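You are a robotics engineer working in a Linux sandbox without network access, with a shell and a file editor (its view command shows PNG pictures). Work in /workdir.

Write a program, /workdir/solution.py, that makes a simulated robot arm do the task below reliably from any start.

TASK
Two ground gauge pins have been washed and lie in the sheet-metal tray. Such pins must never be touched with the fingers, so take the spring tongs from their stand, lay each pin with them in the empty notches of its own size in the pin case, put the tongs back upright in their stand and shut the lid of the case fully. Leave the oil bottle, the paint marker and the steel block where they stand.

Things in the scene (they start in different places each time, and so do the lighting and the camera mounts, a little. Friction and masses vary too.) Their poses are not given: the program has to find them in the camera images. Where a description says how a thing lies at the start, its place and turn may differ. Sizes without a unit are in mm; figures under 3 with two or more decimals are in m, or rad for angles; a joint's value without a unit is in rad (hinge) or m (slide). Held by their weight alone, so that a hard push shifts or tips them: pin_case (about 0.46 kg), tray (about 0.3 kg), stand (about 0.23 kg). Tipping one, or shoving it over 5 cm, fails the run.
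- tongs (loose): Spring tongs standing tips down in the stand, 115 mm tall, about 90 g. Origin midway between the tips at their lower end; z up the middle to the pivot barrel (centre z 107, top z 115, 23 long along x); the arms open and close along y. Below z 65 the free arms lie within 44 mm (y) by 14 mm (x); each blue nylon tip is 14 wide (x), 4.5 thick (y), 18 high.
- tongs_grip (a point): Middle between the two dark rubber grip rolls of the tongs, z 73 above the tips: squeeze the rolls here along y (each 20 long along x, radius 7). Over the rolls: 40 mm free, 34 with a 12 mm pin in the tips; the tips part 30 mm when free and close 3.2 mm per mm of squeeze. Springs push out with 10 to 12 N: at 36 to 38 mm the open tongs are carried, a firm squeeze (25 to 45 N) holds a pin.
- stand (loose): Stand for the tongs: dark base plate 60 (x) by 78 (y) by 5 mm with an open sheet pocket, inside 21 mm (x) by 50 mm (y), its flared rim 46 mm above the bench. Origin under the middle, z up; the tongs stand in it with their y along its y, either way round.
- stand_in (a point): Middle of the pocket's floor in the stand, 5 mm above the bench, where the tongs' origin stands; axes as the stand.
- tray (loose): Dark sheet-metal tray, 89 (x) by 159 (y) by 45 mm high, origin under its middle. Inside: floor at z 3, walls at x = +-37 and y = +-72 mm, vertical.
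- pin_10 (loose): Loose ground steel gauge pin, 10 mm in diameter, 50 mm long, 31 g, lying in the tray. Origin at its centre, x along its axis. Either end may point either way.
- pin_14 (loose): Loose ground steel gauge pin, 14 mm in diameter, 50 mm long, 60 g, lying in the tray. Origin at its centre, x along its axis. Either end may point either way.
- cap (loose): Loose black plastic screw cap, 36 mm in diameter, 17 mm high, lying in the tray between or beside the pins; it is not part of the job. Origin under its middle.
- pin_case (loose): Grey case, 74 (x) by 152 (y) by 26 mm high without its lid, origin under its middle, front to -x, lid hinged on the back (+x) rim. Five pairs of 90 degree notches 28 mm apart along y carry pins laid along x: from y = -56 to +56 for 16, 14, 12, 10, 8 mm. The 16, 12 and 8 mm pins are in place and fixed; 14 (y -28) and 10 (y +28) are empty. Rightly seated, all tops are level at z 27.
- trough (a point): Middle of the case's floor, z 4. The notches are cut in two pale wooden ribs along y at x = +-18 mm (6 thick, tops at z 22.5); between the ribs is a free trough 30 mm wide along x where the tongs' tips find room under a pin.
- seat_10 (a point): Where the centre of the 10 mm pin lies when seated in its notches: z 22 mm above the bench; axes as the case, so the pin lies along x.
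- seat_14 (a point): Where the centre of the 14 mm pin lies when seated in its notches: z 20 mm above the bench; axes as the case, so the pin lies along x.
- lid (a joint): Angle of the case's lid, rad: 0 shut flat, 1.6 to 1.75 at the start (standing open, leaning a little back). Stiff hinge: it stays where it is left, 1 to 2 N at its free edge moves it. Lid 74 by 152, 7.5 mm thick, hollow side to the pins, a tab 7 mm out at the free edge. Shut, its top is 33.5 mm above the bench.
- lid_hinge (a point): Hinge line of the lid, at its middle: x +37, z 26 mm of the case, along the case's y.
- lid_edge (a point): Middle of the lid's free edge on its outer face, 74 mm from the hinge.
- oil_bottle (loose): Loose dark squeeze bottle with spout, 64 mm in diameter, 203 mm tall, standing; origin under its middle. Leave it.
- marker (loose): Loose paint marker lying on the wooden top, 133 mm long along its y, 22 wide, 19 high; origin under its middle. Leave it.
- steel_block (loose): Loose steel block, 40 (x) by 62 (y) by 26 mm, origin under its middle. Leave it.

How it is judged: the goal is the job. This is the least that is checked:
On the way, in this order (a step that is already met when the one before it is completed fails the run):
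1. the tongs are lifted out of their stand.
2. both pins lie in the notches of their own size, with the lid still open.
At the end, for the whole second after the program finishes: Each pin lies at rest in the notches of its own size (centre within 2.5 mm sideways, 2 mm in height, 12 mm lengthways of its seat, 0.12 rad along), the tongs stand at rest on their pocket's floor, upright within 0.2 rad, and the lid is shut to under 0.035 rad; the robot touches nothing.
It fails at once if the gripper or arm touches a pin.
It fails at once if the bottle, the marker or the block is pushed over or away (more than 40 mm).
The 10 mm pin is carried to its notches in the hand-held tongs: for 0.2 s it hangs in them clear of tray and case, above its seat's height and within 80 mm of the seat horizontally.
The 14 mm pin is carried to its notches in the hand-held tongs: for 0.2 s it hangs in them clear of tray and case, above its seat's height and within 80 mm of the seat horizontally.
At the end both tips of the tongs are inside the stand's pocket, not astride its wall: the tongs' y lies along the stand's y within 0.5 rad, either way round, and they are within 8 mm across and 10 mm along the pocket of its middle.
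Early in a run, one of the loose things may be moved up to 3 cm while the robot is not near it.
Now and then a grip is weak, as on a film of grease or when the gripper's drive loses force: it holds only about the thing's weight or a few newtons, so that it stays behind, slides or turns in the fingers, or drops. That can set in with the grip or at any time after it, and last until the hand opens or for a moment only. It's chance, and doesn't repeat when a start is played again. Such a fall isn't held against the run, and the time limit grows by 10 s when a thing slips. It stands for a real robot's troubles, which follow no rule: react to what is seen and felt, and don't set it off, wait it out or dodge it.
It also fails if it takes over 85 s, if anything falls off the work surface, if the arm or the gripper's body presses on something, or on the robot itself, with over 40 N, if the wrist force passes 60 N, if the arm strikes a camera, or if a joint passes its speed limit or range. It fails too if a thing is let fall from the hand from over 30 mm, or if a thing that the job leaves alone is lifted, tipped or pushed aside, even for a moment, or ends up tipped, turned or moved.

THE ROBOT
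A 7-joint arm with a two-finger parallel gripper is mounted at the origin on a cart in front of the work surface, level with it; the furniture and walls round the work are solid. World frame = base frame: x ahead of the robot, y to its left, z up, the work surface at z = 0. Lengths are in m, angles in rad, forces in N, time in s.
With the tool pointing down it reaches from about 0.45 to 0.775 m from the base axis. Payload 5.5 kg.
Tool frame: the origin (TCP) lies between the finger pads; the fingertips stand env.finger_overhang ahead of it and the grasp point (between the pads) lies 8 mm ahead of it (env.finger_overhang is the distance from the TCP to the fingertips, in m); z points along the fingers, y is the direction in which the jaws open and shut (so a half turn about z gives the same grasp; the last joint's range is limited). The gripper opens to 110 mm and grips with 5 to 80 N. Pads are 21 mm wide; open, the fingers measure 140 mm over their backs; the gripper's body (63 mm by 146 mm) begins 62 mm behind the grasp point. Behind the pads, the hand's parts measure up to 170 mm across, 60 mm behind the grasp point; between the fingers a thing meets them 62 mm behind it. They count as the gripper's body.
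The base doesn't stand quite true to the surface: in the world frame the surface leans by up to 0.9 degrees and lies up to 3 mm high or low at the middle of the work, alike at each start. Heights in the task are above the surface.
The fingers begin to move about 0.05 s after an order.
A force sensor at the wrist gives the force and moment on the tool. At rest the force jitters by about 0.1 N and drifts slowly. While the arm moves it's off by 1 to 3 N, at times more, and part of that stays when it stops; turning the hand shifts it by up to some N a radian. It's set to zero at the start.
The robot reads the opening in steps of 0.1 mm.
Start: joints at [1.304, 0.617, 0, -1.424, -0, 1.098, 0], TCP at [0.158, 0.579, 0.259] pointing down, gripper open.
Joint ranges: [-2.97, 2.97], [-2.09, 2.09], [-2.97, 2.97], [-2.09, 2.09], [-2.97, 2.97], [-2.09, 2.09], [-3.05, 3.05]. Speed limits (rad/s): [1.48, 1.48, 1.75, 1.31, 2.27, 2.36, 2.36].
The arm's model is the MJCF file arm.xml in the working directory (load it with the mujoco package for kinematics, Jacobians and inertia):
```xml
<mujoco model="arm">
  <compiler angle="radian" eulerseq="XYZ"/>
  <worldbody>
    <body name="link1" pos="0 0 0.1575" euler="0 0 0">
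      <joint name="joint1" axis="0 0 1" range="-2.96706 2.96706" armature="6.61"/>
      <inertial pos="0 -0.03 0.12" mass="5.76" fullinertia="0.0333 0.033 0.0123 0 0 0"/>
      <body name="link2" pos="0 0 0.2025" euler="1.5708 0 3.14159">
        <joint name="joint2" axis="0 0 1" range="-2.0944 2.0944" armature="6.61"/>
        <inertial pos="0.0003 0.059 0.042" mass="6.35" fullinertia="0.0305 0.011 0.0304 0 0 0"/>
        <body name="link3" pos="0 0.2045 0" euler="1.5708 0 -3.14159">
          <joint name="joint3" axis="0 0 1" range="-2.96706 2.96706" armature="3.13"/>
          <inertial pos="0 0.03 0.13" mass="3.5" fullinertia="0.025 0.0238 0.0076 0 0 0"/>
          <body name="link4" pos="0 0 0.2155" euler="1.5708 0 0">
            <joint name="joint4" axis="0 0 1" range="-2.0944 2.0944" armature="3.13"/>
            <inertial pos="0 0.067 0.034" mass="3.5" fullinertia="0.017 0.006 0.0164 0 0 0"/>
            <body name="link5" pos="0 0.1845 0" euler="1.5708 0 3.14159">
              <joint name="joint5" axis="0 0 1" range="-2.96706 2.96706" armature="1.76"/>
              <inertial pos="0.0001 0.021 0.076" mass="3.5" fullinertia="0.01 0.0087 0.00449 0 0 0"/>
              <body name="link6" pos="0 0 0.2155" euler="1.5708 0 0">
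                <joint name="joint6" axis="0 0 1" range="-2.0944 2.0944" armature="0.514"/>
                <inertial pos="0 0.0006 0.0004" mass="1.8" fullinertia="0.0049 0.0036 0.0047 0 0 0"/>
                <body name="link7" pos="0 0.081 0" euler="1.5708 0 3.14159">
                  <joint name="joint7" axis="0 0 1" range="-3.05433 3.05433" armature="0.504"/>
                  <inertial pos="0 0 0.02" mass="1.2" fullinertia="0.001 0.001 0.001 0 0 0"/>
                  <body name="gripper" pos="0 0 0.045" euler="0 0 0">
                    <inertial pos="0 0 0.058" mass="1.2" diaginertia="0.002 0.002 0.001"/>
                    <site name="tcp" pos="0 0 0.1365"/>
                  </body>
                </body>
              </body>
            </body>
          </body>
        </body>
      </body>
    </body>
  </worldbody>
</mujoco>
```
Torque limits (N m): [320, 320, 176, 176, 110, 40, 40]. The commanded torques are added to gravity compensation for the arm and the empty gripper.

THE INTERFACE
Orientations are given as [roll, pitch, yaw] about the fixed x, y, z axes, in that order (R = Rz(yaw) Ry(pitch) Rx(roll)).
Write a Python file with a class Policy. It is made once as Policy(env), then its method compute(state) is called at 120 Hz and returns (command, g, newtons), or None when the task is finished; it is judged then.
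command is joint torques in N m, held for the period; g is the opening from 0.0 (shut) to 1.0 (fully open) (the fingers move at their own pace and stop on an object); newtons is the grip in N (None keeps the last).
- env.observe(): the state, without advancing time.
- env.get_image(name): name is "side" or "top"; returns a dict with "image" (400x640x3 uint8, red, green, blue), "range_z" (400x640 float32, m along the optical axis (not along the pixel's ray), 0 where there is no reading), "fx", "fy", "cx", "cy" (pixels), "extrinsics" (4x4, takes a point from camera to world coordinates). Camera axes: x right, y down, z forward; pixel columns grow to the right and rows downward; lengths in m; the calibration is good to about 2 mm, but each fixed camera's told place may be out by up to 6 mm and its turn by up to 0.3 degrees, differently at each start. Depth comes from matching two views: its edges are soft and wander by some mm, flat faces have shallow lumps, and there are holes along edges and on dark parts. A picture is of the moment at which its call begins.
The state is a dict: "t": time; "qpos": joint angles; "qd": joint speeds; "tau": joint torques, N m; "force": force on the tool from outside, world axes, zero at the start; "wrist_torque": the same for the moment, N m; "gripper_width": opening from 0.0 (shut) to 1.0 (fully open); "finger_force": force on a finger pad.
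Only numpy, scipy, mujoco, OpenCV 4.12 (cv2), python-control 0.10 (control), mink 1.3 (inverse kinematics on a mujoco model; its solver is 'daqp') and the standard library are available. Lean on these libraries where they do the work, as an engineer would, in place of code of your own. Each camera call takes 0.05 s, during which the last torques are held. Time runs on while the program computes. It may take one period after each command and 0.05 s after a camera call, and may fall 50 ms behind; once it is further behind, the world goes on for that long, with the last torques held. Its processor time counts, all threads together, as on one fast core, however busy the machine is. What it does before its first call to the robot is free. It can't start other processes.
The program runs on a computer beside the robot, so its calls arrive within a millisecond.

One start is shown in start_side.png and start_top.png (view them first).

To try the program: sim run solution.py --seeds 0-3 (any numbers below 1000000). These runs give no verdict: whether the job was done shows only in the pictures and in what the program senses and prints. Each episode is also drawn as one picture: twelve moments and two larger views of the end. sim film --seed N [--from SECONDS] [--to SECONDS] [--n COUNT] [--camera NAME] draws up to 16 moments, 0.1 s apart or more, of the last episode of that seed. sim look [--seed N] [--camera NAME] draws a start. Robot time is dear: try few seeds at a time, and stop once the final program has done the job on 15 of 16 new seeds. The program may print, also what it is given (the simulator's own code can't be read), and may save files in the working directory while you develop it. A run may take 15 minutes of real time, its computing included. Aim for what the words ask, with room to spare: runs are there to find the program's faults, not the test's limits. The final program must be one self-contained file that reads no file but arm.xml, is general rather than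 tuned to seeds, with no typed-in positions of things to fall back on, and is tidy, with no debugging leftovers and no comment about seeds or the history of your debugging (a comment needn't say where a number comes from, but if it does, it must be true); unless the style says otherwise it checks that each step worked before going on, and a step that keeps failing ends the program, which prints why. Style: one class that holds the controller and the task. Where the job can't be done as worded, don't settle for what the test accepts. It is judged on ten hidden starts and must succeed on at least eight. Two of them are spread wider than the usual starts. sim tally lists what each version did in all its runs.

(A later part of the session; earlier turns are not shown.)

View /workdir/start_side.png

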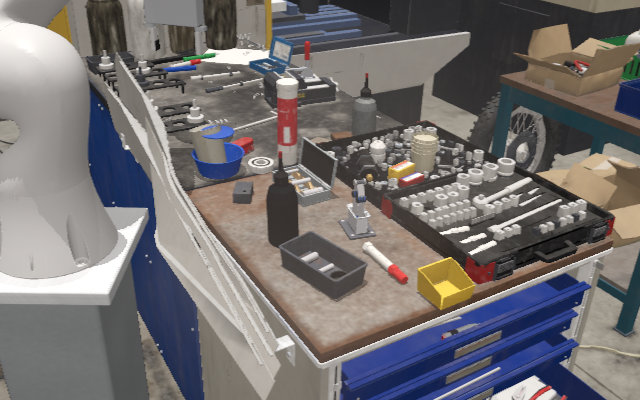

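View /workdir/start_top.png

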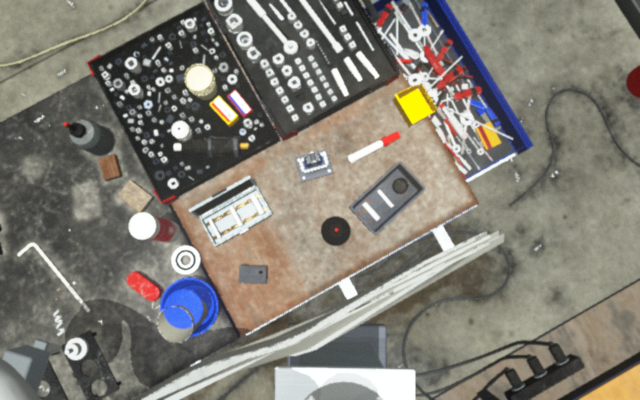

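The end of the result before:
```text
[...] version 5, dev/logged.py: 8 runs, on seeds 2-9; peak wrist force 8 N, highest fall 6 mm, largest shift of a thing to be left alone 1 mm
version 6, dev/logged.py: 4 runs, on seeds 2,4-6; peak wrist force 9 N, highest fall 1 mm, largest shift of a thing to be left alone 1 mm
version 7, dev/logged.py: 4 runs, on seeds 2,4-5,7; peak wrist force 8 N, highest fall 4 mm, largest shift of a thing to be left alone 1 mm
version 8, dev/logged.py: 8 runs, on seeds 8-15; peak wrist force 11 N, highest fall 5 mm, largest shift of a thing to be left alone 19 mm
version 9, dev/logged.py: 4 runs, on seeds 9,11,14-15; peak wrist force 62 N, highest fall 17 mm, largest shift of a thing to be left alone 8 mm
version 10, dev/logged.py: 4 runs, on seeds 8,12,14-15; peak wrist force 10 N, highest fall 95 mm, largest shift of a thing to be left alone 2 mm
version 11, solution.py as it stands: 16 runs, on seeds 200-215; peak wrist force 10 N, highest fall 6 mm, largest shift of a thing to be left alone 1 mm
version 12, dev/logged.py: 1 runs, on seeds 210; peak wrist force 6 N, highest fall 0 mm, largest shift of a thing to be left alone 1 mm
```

```bash
cd /workdir && sed -n 335,620p solution.py
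```

```bash
cd /workdir && sed -n 620,885p solution.py; cat dev/t1.py
```

```text
        if (yield from self.approach(raised(goal, doubt), speed=0.11, limit=4.0)):
            yield from self.move(raised(self.hand(), 4 * MM))
        touched = yield from self.feel((self.hand() - goal)[2, 3] + doubt, 1.3)
        return (self.hand() - goal)[2, 3] if touched else None

    def travel(self, goal):
        """Go up, across and down to the goal by a low route that keeps clear of everything."""
        yield from self.pause()
        start, points = self.hand(), self.hand_points()
        ends = np.array([start, goal])
        end_room = self.clearance(ends, points)

        def clear(poses, margin):
            """Near its ends a route may be as tight as they are, but it moves sideways only where it is clear."""
            away = np.linalg.norm(poses[:, None, :2, 3] - ends[:, :2, 3], axis=-1)
            ramp = np.where(away < 3 * MM, end_room - 3 * MM, np.maximum(end_room - 3 * MM, 0) + 0.2 * away)
            return (self.clearance(poses, points) >= np.minimum(ramp.min(1), margin)).all()

        routes, u = [], np.linspace(0, 1, 21)[:, None]
        for bulge in (0, 0.05, -0.05, 0.1, -0.1, 0.15, -0.15):
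            shift = (goal - start)[:3, 3]
            line = start[:3, 3] + u * shift + 4 * u * (1 - u) * self.bow(shift, bulge)
            # A pin that fell into the stand's pocket could not be got out again.
            over_pocket = np.linalg.norm(line[:, :2] - self.things["stand"][:2, 3], axis=1).min() < 0.04
            cost = 0.3 * abs(bulge) + 2 * self.overhang(line[10]) + (0.05 if self.pin and over_pocket else 0)
            routes += [(cost + rise, rise, bulge) for rise in np.arange(0, 0.25, 0.025)]
        for margin, (_, rise, bulge) in itertools.product((20 * MM, 7 * MM), sorted(routes)):
            level = ends[:, 2, 3].max() + rise
            times, poses = self.path([*(raised(end, level - end[2, 3]) for end in ends), goal], 0.6, bulge)
            fine = CubicSpline(times, poses)(np.linspace(0, times[-1], 8 * len(times)))
            joints = self.trace(poses) if clear(poses, margin) and clear(fine, margin) else None
            if joints is not None:
                if (yield from self.follow(times, joints, 20.0)):
                    raise RuntimeError("the hand met something on its way")
                return
        raise RuntimeError("there is no clear route")

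    # ------------------------------------------------------------------ clearance

    def hand_points(self, width=None, fingers=True, tongs=True):
        """Points on the wrist and the hand, its fingers, and the held tongs with room for a pin."""
        half = (max(self.width(), self.opening) if width is None else width) / 2 / MM
        parts = [box(-32, 32, -73, 73, 62, 135, 12), box(-48, 48, -48, 48, 140, 230, 24),
                 box(-15, 15, -half - 30, half + 30, 50, 62, 12)]
        if fingers:
            parts.append(box(-12, 12, -half - 15, half + 15, self.finger_end, 50, 14))
        if tongs and self.tongs is not None:
            parts.append(apply(self.tongs, np.vstack([box(-25, 25, -8, 8, 0, 14, 16), box(-7, 7, -19, 19, 0, 60, 16)])))
        return np.vstack(parts)

    def bottle_distance(self, points):
        height = points[..., 2]
        beside = np.linalg.norm(points[..., :2] - self.bottle, axis=-1)
        return np.maximum(beside - np.interp(height, BOTTLE_HEIGHTS, BOTTLE_RADII), height - BOTTLE_HEIGHTS[-1])

    def clearance(self, hands, points):
        """For each hand pose, the least distance of its points from the bottle or above anything else."""
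        hands = np.asarray(hands)
        points = points @ hands[:, :3, :3].transpose(0, 2, 1) + hands[:, None, :3, 3]
        return np.minimum(points[..., 2] - self.terrain[cells(points)], self.bottle_distance(points)).min(1)

    def build_terrain(self, lid=True, tongs=True):
        """Heights to keep above: the surveyed clutter and the things where they are now, widened a little."""
        slabs = [("tray", -45, 45, 80, 45), ("case", -37, 37, 76, 28), ("stand", -16, 16, 30, 46)]
        if lid:
            slabs.append(("case", 39, 58, 76, 108))
        if tongs and self.tongs is None:
            slabs.append(("stand", -12, 12, 20, 120))
        layers = [paint(np.zeros_like(self.clutter), apply(self.things[name], box(x0, x1, -y, y, 0, 0)), height * MM)
                  for name, x0, x1, y, height in slabs]
        widening = cv2.getStructuringElement(cv2.MORPH_ELLIPSE, (5, 5))
        self.terrain = cv2.dilate(np.max([self.clutter, *layers], 0), widening)

    def overhang(self, place):
        """How far a place is out from the inner part of the wooden top, when there is something to drop."""
        inside = cv2.pointPolygonTest(self.top, tuple(map(float, place[:2])), True)
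        return 0.0 if self.tongs is None else max(0.0, 0.06 - inside)

    def choose(self, options, points, usable=lambda hand: True):
        """Of (cost, hand poses) options, the poses of the feasible one with the least cost and lack of room."""
        rated = [(cost, self.clearance(hands, points).min(), hands) for cost, hands in options]
        for _, room, hands in sorted(rated, key=lambda option: option[0] + max(0, 14 - option[1] / MM) / 25):
            if room > 3 * MM and all(map(self.reachable, hands)) and usable(hands[0]):
                return hands
        raise RuntimeError("the hand has no room where it is needed")

    @staticmethod
    def facing(thing):
        """The thing's pose, or the same after a half turn, whichever suits the last joint."""
        return thing if np.cos(heading(thing) - bearing(thing)) > 0 else thing @ pose(yaw=np.pi)

    def holding(self, tongs):
        """The hand's pose that puts the held tongs at the given pose."""
        return tongs @ np.linalg.inv(self.tongs)

    # ------------------------------------------------------------------ images

    def picture(self, name):
        """A view: the camera's data with its pose in the bench frame and the colour features used here."""
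        view = dict(self.env.get_image(name))
        self.told[name] = view["extrinsics"]
        view["pose"] = self.cameras.setdefault(name, self.base @ view["extrinsics"])
        view["colour"] = cv2.GaussianBlur(view["image"].astype(np.float32), (0, 0), 0.6)
        red, green, blue = cv2.split(view["colour"])
        view["warm"] = (red - blue) / (red + green + blue + 30)
        view["bright"] = np.log(blue + 20)
        view["red"] = red - np.maximum(green, blue)
        view["blue"] = blue - np.maximum(red, green)
        return view

    def woodness(self, view):
        """Near 1 on wood and near 0 on grey things, in light and shade alike."""
        return np.clip((view["warm"] - self.grey + 0.01) / (self.wood - self.grey), 0, 1)

    @staticmethod
    def project(view, points):
        local = apply(np.linalg.inv(view["pose"]), points)
        return local[..., :2] / local[..., 2:] * [view["fx"], view["fy"]] + [view["cx"], view["cy"]]

    @staticmethod
    def rays(view, pixels):
        """Directions through pixels in the camera's frame, scaled to unit depth."""
        flat = (pixels - [view["cx"], view["cy"]]) / [view["fx"], view["fy"]]
        return np.concatenate([flat, np.ones_like(flat[..., :1])], -1)

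    def cloud(self, view):
        if "cloud" not in view:
            pixels = np.dstack(np.indices(view["range_z"].shape)[::-1])
            view["cloud"] = apply(view["pose"], self.rays(view, pixels) * view["range_z"][..., None])
        return view["cloud"]

    @staticmethod
    def sample(image, pixels):
        pixels = np.array(pixels, np.float32, ndmin=3)
        return cv2.remap(image, pixels, None, cv2.INTER_LINEAR, borderMode=cv2.BORDER_REPLICATE)

    def probe(self, view, feature, frame, points):
        """A feature of the view at points given in some frame."""
        return self.sample(view[feature], self.project(view, apply(frame, points)))

    def outline(self, view, frame, solids, cover=()):
        """Points along the joint outline of convex solids, off any covering ones, and outward image normals."""
        solids, cover = ([apply(frame, solid) for solid in group] for group in (solids, cover))
        corners = [self.project(view, solid).astype(np.float32) for solid in solids + cover]
        hulls = [cv2.convexHull(flat) for flat in corners]
        points, normals = [], []
        for k, (solid, flat) in enumerate(zip(solids, corners)):
            order = cv2.convexHull(flat, returnPoints=False).ravel()
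            for a, b in zip(order, np.roll(order, -1)):
                edge = flat[b] - flat[a]
                count = int(np.linalg.norm(edge) / 1.3)
                for u in (np.arange(count) + 0.5) / max(count, 1):
                    normal = np.array([edge[1], -edge[0]]) / np.linalg.norm(edge)
                    outside = tuple(map(float, flat[a] + u * edge + normal))
                    if all(cv2.pointPolygonTest(hull, outside, False) < 0 for hull in hulls[:k] + hulls[k + 1:]):
                        points.append(solid[a] + u * (solid[b] - solid[a]))
                        normals.append(normal)
        return np.array(points), np.array(normals)

    def contrast(self, image, pixels, normals):
        """How much higher the image is just inside an outline than just outside."""
        return self.sample(image, pixels - 0.9 * normals) - self.sample(image, pixels + 0.9 * normals)

    def fit(self, view, guess, parts, spans):
        """Slide and turn a thing until the outlines of its (image, solids, cover) parts lie on image edges."""
        outlines = [(image, *self.outline(view, guess, solids, cover)) for image, solids, cover in parts]

        def score(trials):
            contrasts = []
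            for image, points, normals in outlines:
                x, y, z = apply(np.linalg.inv(guess), points).T
                dx, dy, turn = trials.T[..., None]
                cos, sin = np.cos(turn), np.sin(turn)
                moved = np.dstack(np.broadcast_arrays(dx + x * cos - y * sin, dy + x * sin + y * cos, z))
                contrasts.append(self.contrast(image, self.project(view, apply(guess, moved)), normals))
            return np.hstack(contrasts).mean(1)

        (dx, dy, turn), quality = maximise(score, spans, 7)
        return guess @ pose((dx, dy, 0), turn), quality

    # ------------------------------------------------------------------ the scene

    def survey(self):
        """Fix the bench frame on the wooden top and find everything on it."""
        views = [self.picture("top") for _ in range(3)]
        depths = np.array([view["range_z"] for view in views])
        view = dict(views[-1], range_z=depths.sum(0) / np.maximum((depths > 0).sum(0), 1))
        cloud, white = self.cloud(view), view["colour"].min(-1)
        self.grey = float(np.median(view["warm"][(white > np.percentile(white, 90)) & (white < 235)]))
        near = (abs(cloud[..., 2]) < 0.02) & (abs(np.linalg.norm(cloud[..., :2], axis=-1) - 0.6) < 0.25)
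        wood = cv2.erode(np.uint8(near & (view["warm"] > self.grey + 0.035)), np.ones((5, 5)))
        _, labels, stats, _ = cv2.connectedComponentsWithStats(wood)
        wood = labels == 1 + stats[1:, cv2.CC_STAT_AREA].argmax()
        self.wood = float(np.median(view["warm"][wood]))

        points = cloud[wood][::5]
        slope_x, slope_y, height = least_squares(lambda p: points[:, :2] @ p[:2] + p[2] - points[:, 2],
                                                 np.zeros(3), loss="soft_l1", f_scale=3 * MM).x
        self.base = np.linalg.inv(pose((0, 0, height), roll=slope_y, pitch=-slope_x))
        view["pose"] = self.cameras["top"] = self.base @ view["pose"]
        view["cloud"] = apply(self.base, cloud)
        self.middle = points.mean(0) * [1, 1, 0]
        self.top = cv2.convexHull(np.float32(points[:, :2]))

        chart = self.chart(view)
        self.find_bottle(view, self.middle[:2], 0.4)
        if self.bottle is None:
            raise RuntimeError("the bottle is not to be seen")
        self.clutter = chart[..., 0].copy()
        for name in PLANS:
            if not self.find(name, view, chart):
                raise RuntimeError(f"the {name} is not to be seen")
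            paint(self.clutter, self.footprint(name, (1.35, 1.1, 1)), 0)
        paint(self.clutter, ring(50, 0)[:, :2] + self.bottle, 0)
        paint(self.clutter, apply(self.hand(), ring(100, 0)), 0)
        self.build_terrain()

    def footprint(self, name, scale=1):
        """Points on the bench under a thing and just round it."""
        return apply(self.things[name], box(*PLANS[name][0][:4], 0, 0, 30) * scale)

    def chart(self, view):
        """Map of the bench seen from above: height and woodness per cell."""
        cloud = self.cloud(view)
        good = (view["range_z"] > 0) & (abs(cloud[..., 2] - 0.11) < 0.14)
        index = np.ravel_multi_index(cells(cloud[good]), MAP_SHAPE)
        count, *sums = (np.bincount(index, weights, np.prod(MAP_SHAPE)).reshape(MAP_SHAPE)
                        for weights in (None, cloud[good, 2], self.woodness(view)[good]))
        chart = np.dstack([total / np.maximum(count, 1) for total in sums]).astype(np.float32)
        return np.where(count[..., None] > 0, chart, cv2.medianBlur(chart, 5))

    def find_bottle(self, view, expected, span):
        """The bottle is a tall dark disc with a small red tip on it."""
        height, eye = self.cloud(view)[..., 2], view["pose"][:3, 3]
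        disc = cv2.blur(np.float32((view["colour"].max(-1) < 105) & (height > 0.09) & (height < 0.23)), (21, 21))
        _, _, stats, centres = cv2.connectedComponentsWithStats(np.uint8(view["red"] > 40))
        rays = self.rays(view, centres) @ view["pose"][:3, :3].T
        places = (eye + rays * (BOTTLE_HEIGHTS[-1] - 5 * MM - eye[2]) / rays[:, 2:])[:, :2]
        plausible = (stats[:, cv2.CC_STAT_AREA] < 60) & (np.linalg.norm(places - expected, axis=1) < span)
        scores = self.sample(disc, centres)[0] * plausible
        if scores.max() > 0.12:
            self.bottle = places[scores.argmax()]

    @staticmethod
    def match(name, chart, centre, span, yaws, stride):
        """The place and turn near a centre at which a thing's plan best matches the map, by least squares."""
        half = int(np.hypot(PLANS[name][0][0], PLANS[name][0][2]) * MM / CELL / stride) + 1
        reach, middle = round(span / CELL / stride), np.array(cells(centre))
        size, scale = 2 * (half + reach) + 1, np.float32([1 / 0.03, 1])
        window = np.dstack([cv2.getRectSubPix(layer, (size * stride,) * 2, middle[::-1].tolist())
                            for layer in cv2.split(chart)])
        window = np.minimum(cv2.resize(window, (size, size), interpolation=cv2.INTER_AREA) * scale, 3)
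        window = np.dstack([window, (window ** 2).sum(-1)])
        offsets = grid(*[np.arange(-half, half + 1) * stride * CELL / MM] * 2, [0])
        matches = []
        for yaw in yaws:
            x, y, _ = apply(pose(yaw=-yaw), offsets).T
            plan = np.zeros((len(x), 3), np.float32)
            for x0, x1, y0, y1, height, wood in PLANS[name]:
                plan[(x > x0) & (x < x1) & (y > y0) & (y < y1)] = (*scale * (height * MM, wood), 1)
            kernel = (plan * np.float32([-2, -2, 1])).reshape(2 * half + 1, -1, 3)
            least, _, at, _ = cv2.minMaxLoc(cv2.matchTemplate(window, kernel, cv2.TM_CCORR))
            matches.append(((least + (plan[:, :2] ** 2).sum()) / plan[:, 2].sum(), yaw, at))
        _, yaw, at = min(matches)
        return pose((*MAP_CORNER + (middle + (np.array(at[::-1]) - reach) * stride + 0.5) * CELL, 0), yaw)

    def parts(self, name, view):
        """The parts of a thing that stand out in colour, for `fit`."""
        wood = self.woodness(view)
        if name == "tray":
            return [(-wood, [np.vstack([box(-44.5, 44.5, -79.5, 79.5, 43, 45), box(-39, 39, -74, 74, 0, 0)])], [])]
        if name == "stand":
            pocket, tongs = box(-16, 16, -30, 30, 40, 46), box(-12, 12, -20, 20, 46, 115)
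            return [(-wood, [box(-30, 30, -39, 39, 0, 5)], [pocket, tongs])]
        lid, latch = box(33, 60, -80, 80, 0, 100), box(-46, -34, -18, 18, 0, 26)
        ribs = [box(x - 3, x + 3, y0, y1, 20, 20) for x in (-18, 18) for y0, y1 in ((-48, -6), (6, 52))]
        return [(-wood, [box(-37, 37, -76, 76, 0, 26)], [lid, latch]), (wood, ribs, [])]

    def find(self, name, view, chart):
        """Locate a thing in the map, near its last place if it has one, then fit its outline in the image."""
        found = self.things.get(name)
        if found is None:
            found = self.match(name, chart, self.middle, 0.4, np.arange(0, 2 * np.pi, 0.2), 2)
        found = self.match(name, chart, found[:3, 3], 0.044, heading(found) + np.linspace(-0.39, 0.39, 7), 1)
        parts = self.parts(name, view)
        found, _ = self.fit(view, found, parts, (8 * MM, 8 * MM, 0.15))
```

```text
        found, _ = self.fit(view, found, parts, (8 * MM, 8 * MM, 0.15))
        found, quality = self.fit(view, found, parts, (2 * MM, 2 * MM, 0.04))
        if quality > 0.3:
            self.things[name] = found
        return quality > 0.3

    def hidden(self, points, q, margin=0.0):
        """Whether the arm at joint angles q hides any of the points from the top camera."""
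        hand = self.hand(q)
        shoulder, elbow, wrist = apply(self.base, self.data.xpos[[2, 4, 6]])
        body, fingers, tips = apply(hand, grid([0], [0], [0.1, 0, 0 if self.tongs is None else -ROLL_HEIGHT]))
        chain = np.c_[[shoulder, elbow, wrist, body, fingers, tips], [0.1, 0.1, 0.1, 0.08, 0.04, 0.025]]
        balls = np.vstack([np.linspace(a, b, 8) for a, b in itertools.pairwise(chain)])
        eye = self.cameras["top"][:3, 3]
        rays = (points - eye) / np.linalg.norm(points - eye, axis=1, keepdims=True)
        return (np.linalg.norm(np.cross((balls[:, :3] - eye)[:, None], rays), axis=-1) < balls[:, 3:] + margin).any()

    def step_aside(self, name, margin):
        """Swing the arm, by as little as will do, out of the top camera's view of a thing."""
        yield from self.pause()
        start, points, footprint, places = self.hand(), self.hand_points(), self.footprint(name), []
        for swing, rise in itertools.product(np.arange(-1.08, 1.1, 0.06), np.arange(0, 0.2, 0.03)):
            hand = raised(pose(yaw=swing) @ start, rise)
            places.append((abs(swing) + 3 * rise + 8 * self.overhang(hand[:3, 3]), swing, hand))
        for _, swing, hand in sorted(places, key=lambda place: place[0]):
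            if self.hidden(footprint, self.q_ref + swing * np.eye(7)[0], margin):
                continue
            q = self.solve(hand, self.q_ref) if self.clearance([hand], points)[0] > 22 * MM else None
            if q is not None and not self.hidden(footprint, q, margin):
                return (yield from self.travel(hand))
        raise RuntimeError(f"the arm cannot get out of the view of the {name}")

    def look(self, needed):
        """Update whatever the top camera sees, with the arm out of the way of the needed thing; returns the view."""
        for margin in (0.0, 0.02, 0.05):
            if self.hidden(self.footprint(needed), self.q_ref, margin):
                yield from self.step_aside(needed, margin)
            yield from self.pause()
            view = self.picture("top")
            chart = self.chart(view)
            if not self.hidden(ring(10, 200) + [*self.bottle, 0], self.q_ref):
                self.find_bottle(view, self.bottle, 0.045)
            names = [name for name in PLANS if not (name == "case" and self.lid_pushed)]
            seen = [name for name in names
                    if not self.hidden(self.footprint(name), self.q_ref) and self.find(name, view, chart)]
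            self.build_terrain()
            if needed in seen:
                return view
        raise RuntimeError(f"the {needed} is not to be seen")

    def like_pin(self, view, pin, size, alone):
        """Whether a bar lies at a pin's height, is colourless, and is brighter than what is round it."""
        def mean(feature, xs, ys):
            return self.probe(view, feature, pin, grid(xs, ys, [0]) * MM).mean()

        along = np.linspace(-20, 20, 9)
        sides = [mean("bright", along, [0]) - mean("bright", along, [side * (size / 2 + 3.5)]) for side in (-1, 1)]
        ends = [mean("bright", [20 * end], [-2, 2]) - mean("bright", [29 * end], [-2, 2]) for end in (-1, 1)]
        depth = np.median(self.probe(view, "range_z", pin, grid(along, [0], [0]) * MM))
        level = abs(depth - apply(np.linalg.inv(view["pose"]), pin[:3, 3])[2]) < 15 * MM
        colourless = mean("warm", along, [0]) < (self.grey + self.wood) / 2
        return level and colourless and min(sides) > 0.3 and (min(ends) if alone else np.mean(ends)) > 0.3

    def find_pins(self, view, in_tray, count):
        """Pins in the tray, or else on the open bench, each as its fitted (pose, quality) by assumed size."""
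        area = raised(self.things["tray"], TRAY_FLOOR) if in_tray else pose(self.middle)
        step, margin = 1.5 * MM, 20
        xs, ys = (np.arange(-int(half / step) - margin, int(half / step) + margin + 1) * step
                  for half in ((0.032, 0.068) if in_tray else (0.3, 0.42)))
        flat = self.probe(view, "bright", area, grid(xs, ys, [6 * MM]).reshape(len(xs), len(ys), 3))
        offsets = grid(*[np.arange(-margin, margin + 1) * step / MM] * 2, [0])
        yaws, scores = np.arange(0, np.pi, np.pi / 24), []
        for yaw in yaws:
            x, y, _ = apply(pose(yaw=-yaw), offsets).T.reshape(3, 2 * margin + 1, -1)
            strips = [(abs(x) < 24) & (abs(y - at) < half) for at, half in ((0, 4), (10, 1.5), (-10, 1.5))]
            bar, left, right = (cv2.matchTemplate(flat, np.float32(s / s.sum()), cv2.TM_CCORR) for s in strips)
            scores.append((bar - (left + right) / 2 - 0.25 * abs(left - right)).ravel())
        turns, scores = yaws[np.argmax(scores, 0)], np.max(scores, 0)
        places = apply(area, grid(xs[margin:-margin], ys[margin:-margin], [0]))
        if not in_tray:
            free = paint(np.zeros_like(self.clutter), self.top[:, 0], 1)
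            for name, plan in PLANS.items():
                paint(free, apply(self.things[name], box(*plan[1][:4], 0, 0)), 0)
            scores *= free[cells(places)]
        pins = []
        for _ in range(8):
            best = scores.argmax()
            if scores[best] < 0.25 or len(pins) == count:
                break
            guess = pose(places[best], heading(area) + turns[best])
            fits = {size: self.fit(view, raised(guess, size / 2 * MM),
                                   [(view["bright"], [box(-25, 25, -size / 2, size / 2, 0, 0)], [])],
                                   (4 * MM, 3 * MM, 0.15)) for size in SEATS}
            size = max(fits, key=lambda size: fits[size][1])
            if fits[size][1] > 0.25 and self.like_pin(view, fits[size][0], size, not in_tray):
                pins.append(fits)
            x, y, _ = apply(np.linalg.inv(guess), places).T
            scores[(abs(x) < 45 * MM) & (abs(y) < 9 * MM)] = 0
        return pins

    def find_cap(self, view):
        """The middle of the cap's top: the disc in the tray that is darker than its surroundings all round."""
        places = grid(np.arange(-20, 21, 2), np.arange(-56, 57, 2), [18]) * MM
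        outer, inner = (self.probe(view, "bright", self.things["tray"], places[:, None] + ring(radius, 0))
                        for radius in (22, 15))
        return apply(self.things["tray"], places[np.sqrt(np.maximum(outer - inner, 0)).sum(1).argmax()])

    def seated(self, view, size):
        """Whether a pin of this size covers both of its notches, with bare rib on either side."""
        def warmth(ys, z):
            return self.probe(view, "warm", self.things["case"], grid([-18, 18], ys, [z]) * MM).reshape(2, -1)

        middle, radius = SEATS[size][1] / MM, size / 2
        steel = warmth([-2, 0, 2], 24).mean()
        covered = warmth(middle + np.array([2.5 - radius, 0, radius - 2.5]), 23).mean(1) - steel
        bare = warmth(middle + np.array([-radius - 4, radius + 4]), 21) - steel
        return covered.max() < 0.4 * bare.mean() and bare.min() > 0.3 * bare.mean() > 0.015

    def tongs_standing(self, view):
        """Whether the tongs stand out of the stand's pocket."""
        x, y, z = apply(np.linalg.inv(self.things["stand"]), self.cloud(view)).reshape(-1, 3).T
        return np.count_nonzero((abs(x) < 25 * MM) & (abs(y) < 30 * MM) & (abs(z - 0.1) < 0.03)) > 40

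    # ------------------------------------------------------------------ calibration

    def sight_hand(self, view):
        """A place on the hand in the base frame, as measured in the camera's frame, and the fit's quality."""
        hand, half = self.hand(self.state["qpos"]), self.width() / 2 / MM
        fingers = [box(-11, 11, side * (half + 3), side * (half + 15), self.finger_end, 62) for side in (1, -1)]
        cover = [np.vstack([ring(48, 138), ring(48, 260)]), box(-14, 14, -half - 30, half + 30, 52, 62),
                 box(-10.5, 10.5, -half - 2, half + 2, self.finger_end + 4, 52)]
        points, normals = self.outline(view, hand, [box(-24, 24, -72.5, 72.5, 63, 133.5), *fingers], cover)
        eye = apply(np.linalg.inv(hand), view["pose"][:3, 3])
        end_y = np.sign(eye[1]) * 72.5
        if abs(eye[1]) > 0.1:       # an end face shows, and with it creases inside the outline
            creases = self.outline(view, hand, [box(-24, 24, end_y, end_y, 63, 133.5)])
            points, normals = map(np.vstack, zip((points, normals), creases))
        pixels, features = self.project(view, points), np.dstack([view["colour"], 1000 * view["warm"]])

        def score(shifts):
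            steps = self.contrast(features, pixels + shifts[:, None], normals)
            return np.tanh(np.linalg.norm(steps, axis=-1) / 150).mean(1)

        shift, quality = maximise(score, (10, 10), 21)
        if abs(eye[1]) > abs(eye[0]):
            face = grid(np.arange(-12, 13, 4), [end_y], np.arange(80, 120, 4))
        else:
            face = grid([np.sign(eye[0]) * 24], [-58, -52, -46, 46, 52, 58], np.arange(84, 116, 4))
        face, middle, to_camera = apply(hand, face * MM), points.mean(0), np.linalg.inv(view["pose"])
        depths = self.sample(view["range_z"], self.project(view, face) + shift)
        farther = np.median(depths - apply(to_camera, face)[:, 2])
        seen = self.rays(view, self.project(view, middle) + shift) * (apply(to_camera, middle)[2] + farther)
        return apply(np.linalg.inv(self.base), middle), seen, quality if abs(farther) < 0.02 else 0.0

    def corrected(self, name, extra=lambda camera: []):
        """A camera's most likely pose in the base frame, given its told pose and its sightings of the hand."""
        places, seen, qualities = map(np.array, zip(*self.sightings[name]))

        def moved(p):
            return self.told[name] @ pose(p[:3], *p[3:])

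        def residuals(p):
            errors = (apply(np.linalg.inv(moved(p)), places) - seen) * (qualities[:, None] / 0.5) ** 2
            across = errors[:, :2] - seen[:, :2] / seen[:, 2:] * errors[:, 2:]
            return np.r_[across.ravel() / (0.7 * MM), errors[:, 2] / (4 * MM),
                         p[:3] / (3.5 * MM), p[3:] / 0.003, extra(moved(p))]

        return moved(least_squares(residuals, np.zeros(6), x_scale=MM).x)

    def tie(self, place, height, doubt):
        """Tie bench and cameras to the robot, given the height in the base frame of one place on the bench."""
        local = apply(np.linalg.inv(self.cameras["top"]), place)
        top = self.corrected("top", lambda camera: (apply(camera, local)[2] - height) / doubt)
        self.base = self.cameras["top"] @ np.linalg.inv(top)
        self.cameras["side"] = self.base @ self.corrected("side")

    def calibrate(self):
        """Show the tilted hand to both cameras at either end of the work."""
        self.opening = 40 * MM
        bearings = [bearing(self.things[name]) for name in ("case", "tray")]
        for yaw in (*bearings, np.mean(bearings)):
            yield from self.travel(pose(yaw=yaw) @ pose((0.66, 0, 0.26), pitch=-0.63))
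            for name, found in self.sightings.items():
                yield from self.pause()
                sighting = self.sight_hand(self.picture(name))
                if sighting[2] > 0.25:
                    found.append(sighting)
            if len(self.sightings["top"]) >= 2 and self.sightings["side"]:
                return self.tie(self.middle, 0.0, 2 * MM)
        raise RuntimeError("the cameras do not find the hand")

    def level(self):
        """Touch bare wood near the stand with the shut fingers, to learn the bench's true height."""
        self.opening = 0.0
        chart = self.chart((yield from self.look("stand")))
        bare = cv2.distanceTransform(np.uint8((chart[..., 1] > 0.45) & (chart[..., 0] < 0.012)), cv2.DIST_L2, 3) * CELL
        stand, options = self.things["stand"][:2, 3], []
        for place in stand + grid(*[np.arange(-0.3, 0.31, 0.02)] * 2):
            if bare[cells(place)] > 36 * MM:
                hand = pose((*place, -self.finger_end * MM), np.arctan2(place[1], place[0]))
                options.append((np.linalg.norm(place - stand), [hand, raised(hand, 0.07)]))
        hand, over = self.choose(options, self.hand_points(JAWS_CLEAR, fingers=False))
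        yield from self.travel(over)
        yield from self.move(raised(hand, 20 * MM), limit=6.0)
        height = yield from self.lower(hand, 7 * MM)
        if height is None or height > 8 * MM:
            raise RuntimeError("the bench is not where it should be")
        place = hand[:3, 3] * [1, 1, 0]
        self.tie(place, apply(np.linalg.inv(self.base), place)[2] + height, 0.2 * MM)
        self.levelled = True
        yield from self.move(over)

    # ------------------------------------------------------------------ the tongs

    def grip_lost(self):
        return self.state["finger_force"] < 0.2 and self.width() < self.opening + 0.5 * MM

    def grip_weak(self):
        """Whether the tongs' springs have pushed the jaws open."""
        return self.state["finger_force"] < 10 and self.width() > max(self.opening, 36 * MM) + 1.2 * MM

    def pin_lost(self):
        return abs(tip_gap(self.width() + SQUEEZE_GIVE) - self.pin[0] * MM) > 3.8 * MM

    def grip_fault(self):
        """What the jaws show to be wrong with the hold on the tongs or on a pin, if anything."""
        if self.tongs is not None and self.grip_lost():
            return "the tongs have slipped from the hand"
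        if self.pin and self.pin_lost():
            return "the tongs have lost their hold on the pin"
        if self.tongs is not None and self.grip_weak() and not self.grip_suspect:
            return "the grip has gone weak"
        return None

    def sight_tips(self):
        """Equations (Jacobian, pixel shift) for the blue tips' displacement in the hand; None if they are unseen."""
        yield from self.pause()
        view, hand = self.picture("side"), self.hand(self.state["qpos"])
        tongs, eye = hand @ self.tongs, view["pose"][:3, 3]
        if self.bottle_distance(np.linspace(tongs[:3, 3], eye, 300)).min() < 15 * MM:
            return None
        half = (self.pin[0] if self.pin else np.clip(tip_gap(self.width()) / MM, 0, 30)) / 2
        near = np.sign(apply(np.linalg.inv(tongs), eye)[1])
        tips = [box(-7, 7, side * half, side * (half + 4.5), 0, top) for side, top in ((near, 9), (-near, 18))]
        cover = [box(-6, 6, near * (half + 2), near * (half + 8), 10, 60)]
        if self.pin:
            cover.append(apply(self.pin[1], box(-25, 25, *[-0.7 * half, 0.7 * half] * 2)))
        points, normals = self.outline(view, tongs, tips, cover)
        pixels, blue = self.project(view, points), np.clip(view["blue"], 0, 50) / 50

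        def score(shifts):
            edges = self.contrast(blue, pixels + shifts[:, None], normals).mean(1)
            return edges - 0.002 * np.linalg.norm(shifts, axis=1)

        shift, quality = maximise(score, (16, 16), 33)
        middle = points.mean(0)
        jacobian = (self.project(view, middle + MM * hand[:3, :3].T) - self.project(view, middle)).T / MM
        return (jacobian, shift) if quality > 0.2 else None

    def tongs_shifted(self, pixels=2.2):
        """Check by camera that the tongs sit in the hand as believed; if not, measure them anew from two sides."""
        sightings, start = [(yield from self.sight_tips())], self.hand()
        if sightings[0] is None or np.linalg.norm(sightings[0][1]) < pixels:
            return False
        for turn in (0.9, -0.9):
            turning = [pose(start[:3, 3], yaw) @ pose(-start[:3, 3]) @ start for yaw in np.linspace(0, turn, 4)]
import sys,time; sys.path.insert(0,'/workdir')
from v import *
from solution import *
import matplotlib; matplotlib.use('Agg'); import matplotlib.pyplot as plt
class Env:
    finger_overhang=.021
    def __init__(s,c): s.c=c; s.k={'top':0,'side':1}
    def observe(s): return dict(t=0,qpos=np.array([1.304,.617,0,-1.424,0,1.098,0]))
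    def get_image(s,n): i=s.c[s.k[n]%6][1]; s.k[n]+=2; return i
if __name__=='__main__':
  C=load(); f,A=plt.subplots(8,6,figsize=(20,26)); A=A.ravel()
  for k,c in enumerate(C[:16]):
    p=Policy(Env(c)); t=time.time(); p.survey(); t1=time.time(); v=p.picture('top'); ch=p.chart(v); s=''
    for j,n in enumerate(PLANS):
        o=p.things[n]; p.find(n,v,ch); T=p.things[n]; s+=f' {p.dbg} {np.linalg.norm(T[:3,3]-o[:3,3])*1000:.1f}'
        a=A[k*3+j]; a.imshow(v['image'],interpolation='bicubic'); u=p.project(v,T[:3,3]); r=24 if n=='stand' else 46; a.set_xlim(u[0]-r,u[0]+r); a.set_ylim(u[1]+r,u[1]-r); a.axis('off')
        for part in p.looks(n,v):
            P,_=p.outline(v,*([apply(T,x) for x in g] for g in part[1:])); a.plot(*p.project(v,P).T,'g.',ms=2)
        if n=='tray':
            t2=time.time(); pins=p.find_pins(v,raised(T,.003),.03,.068,2); t3=time.time()
            for ft in pins:
                z=max(ft,key=lambda z:ft[z][1]); s+=f' [{ft[10][1]:.2f} {ft[14][1]:.2f}]'
                a.plot(*p.project(v,apply(ft[z][0],box(-25,25,-z/2,z/2,0,0)[[0,2,6,4,0]])).T,'r' if z==10 else 'b',lw=.8)
        if n=='stand':
            R=p.find_rolls(v); D=np.linalg.inv(T)@R; s+=f' rolls {(D[:2,3]*1000).round(1)} {heading(D):.2f} {p.dbg:.3f}'
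            a.plot(*p.project(v,apply(R,box(-10,10,-20,20,0,0))).T,'r+')
    print(k,f'{t1-t:.2f} {t2-t1:.2f} {t3-t2:.2f}',s,p.bottle.round(3))
  plt.tight_layout(pad=.2); plt.savefig('/workdir/data/p.png',dpi=90)
```

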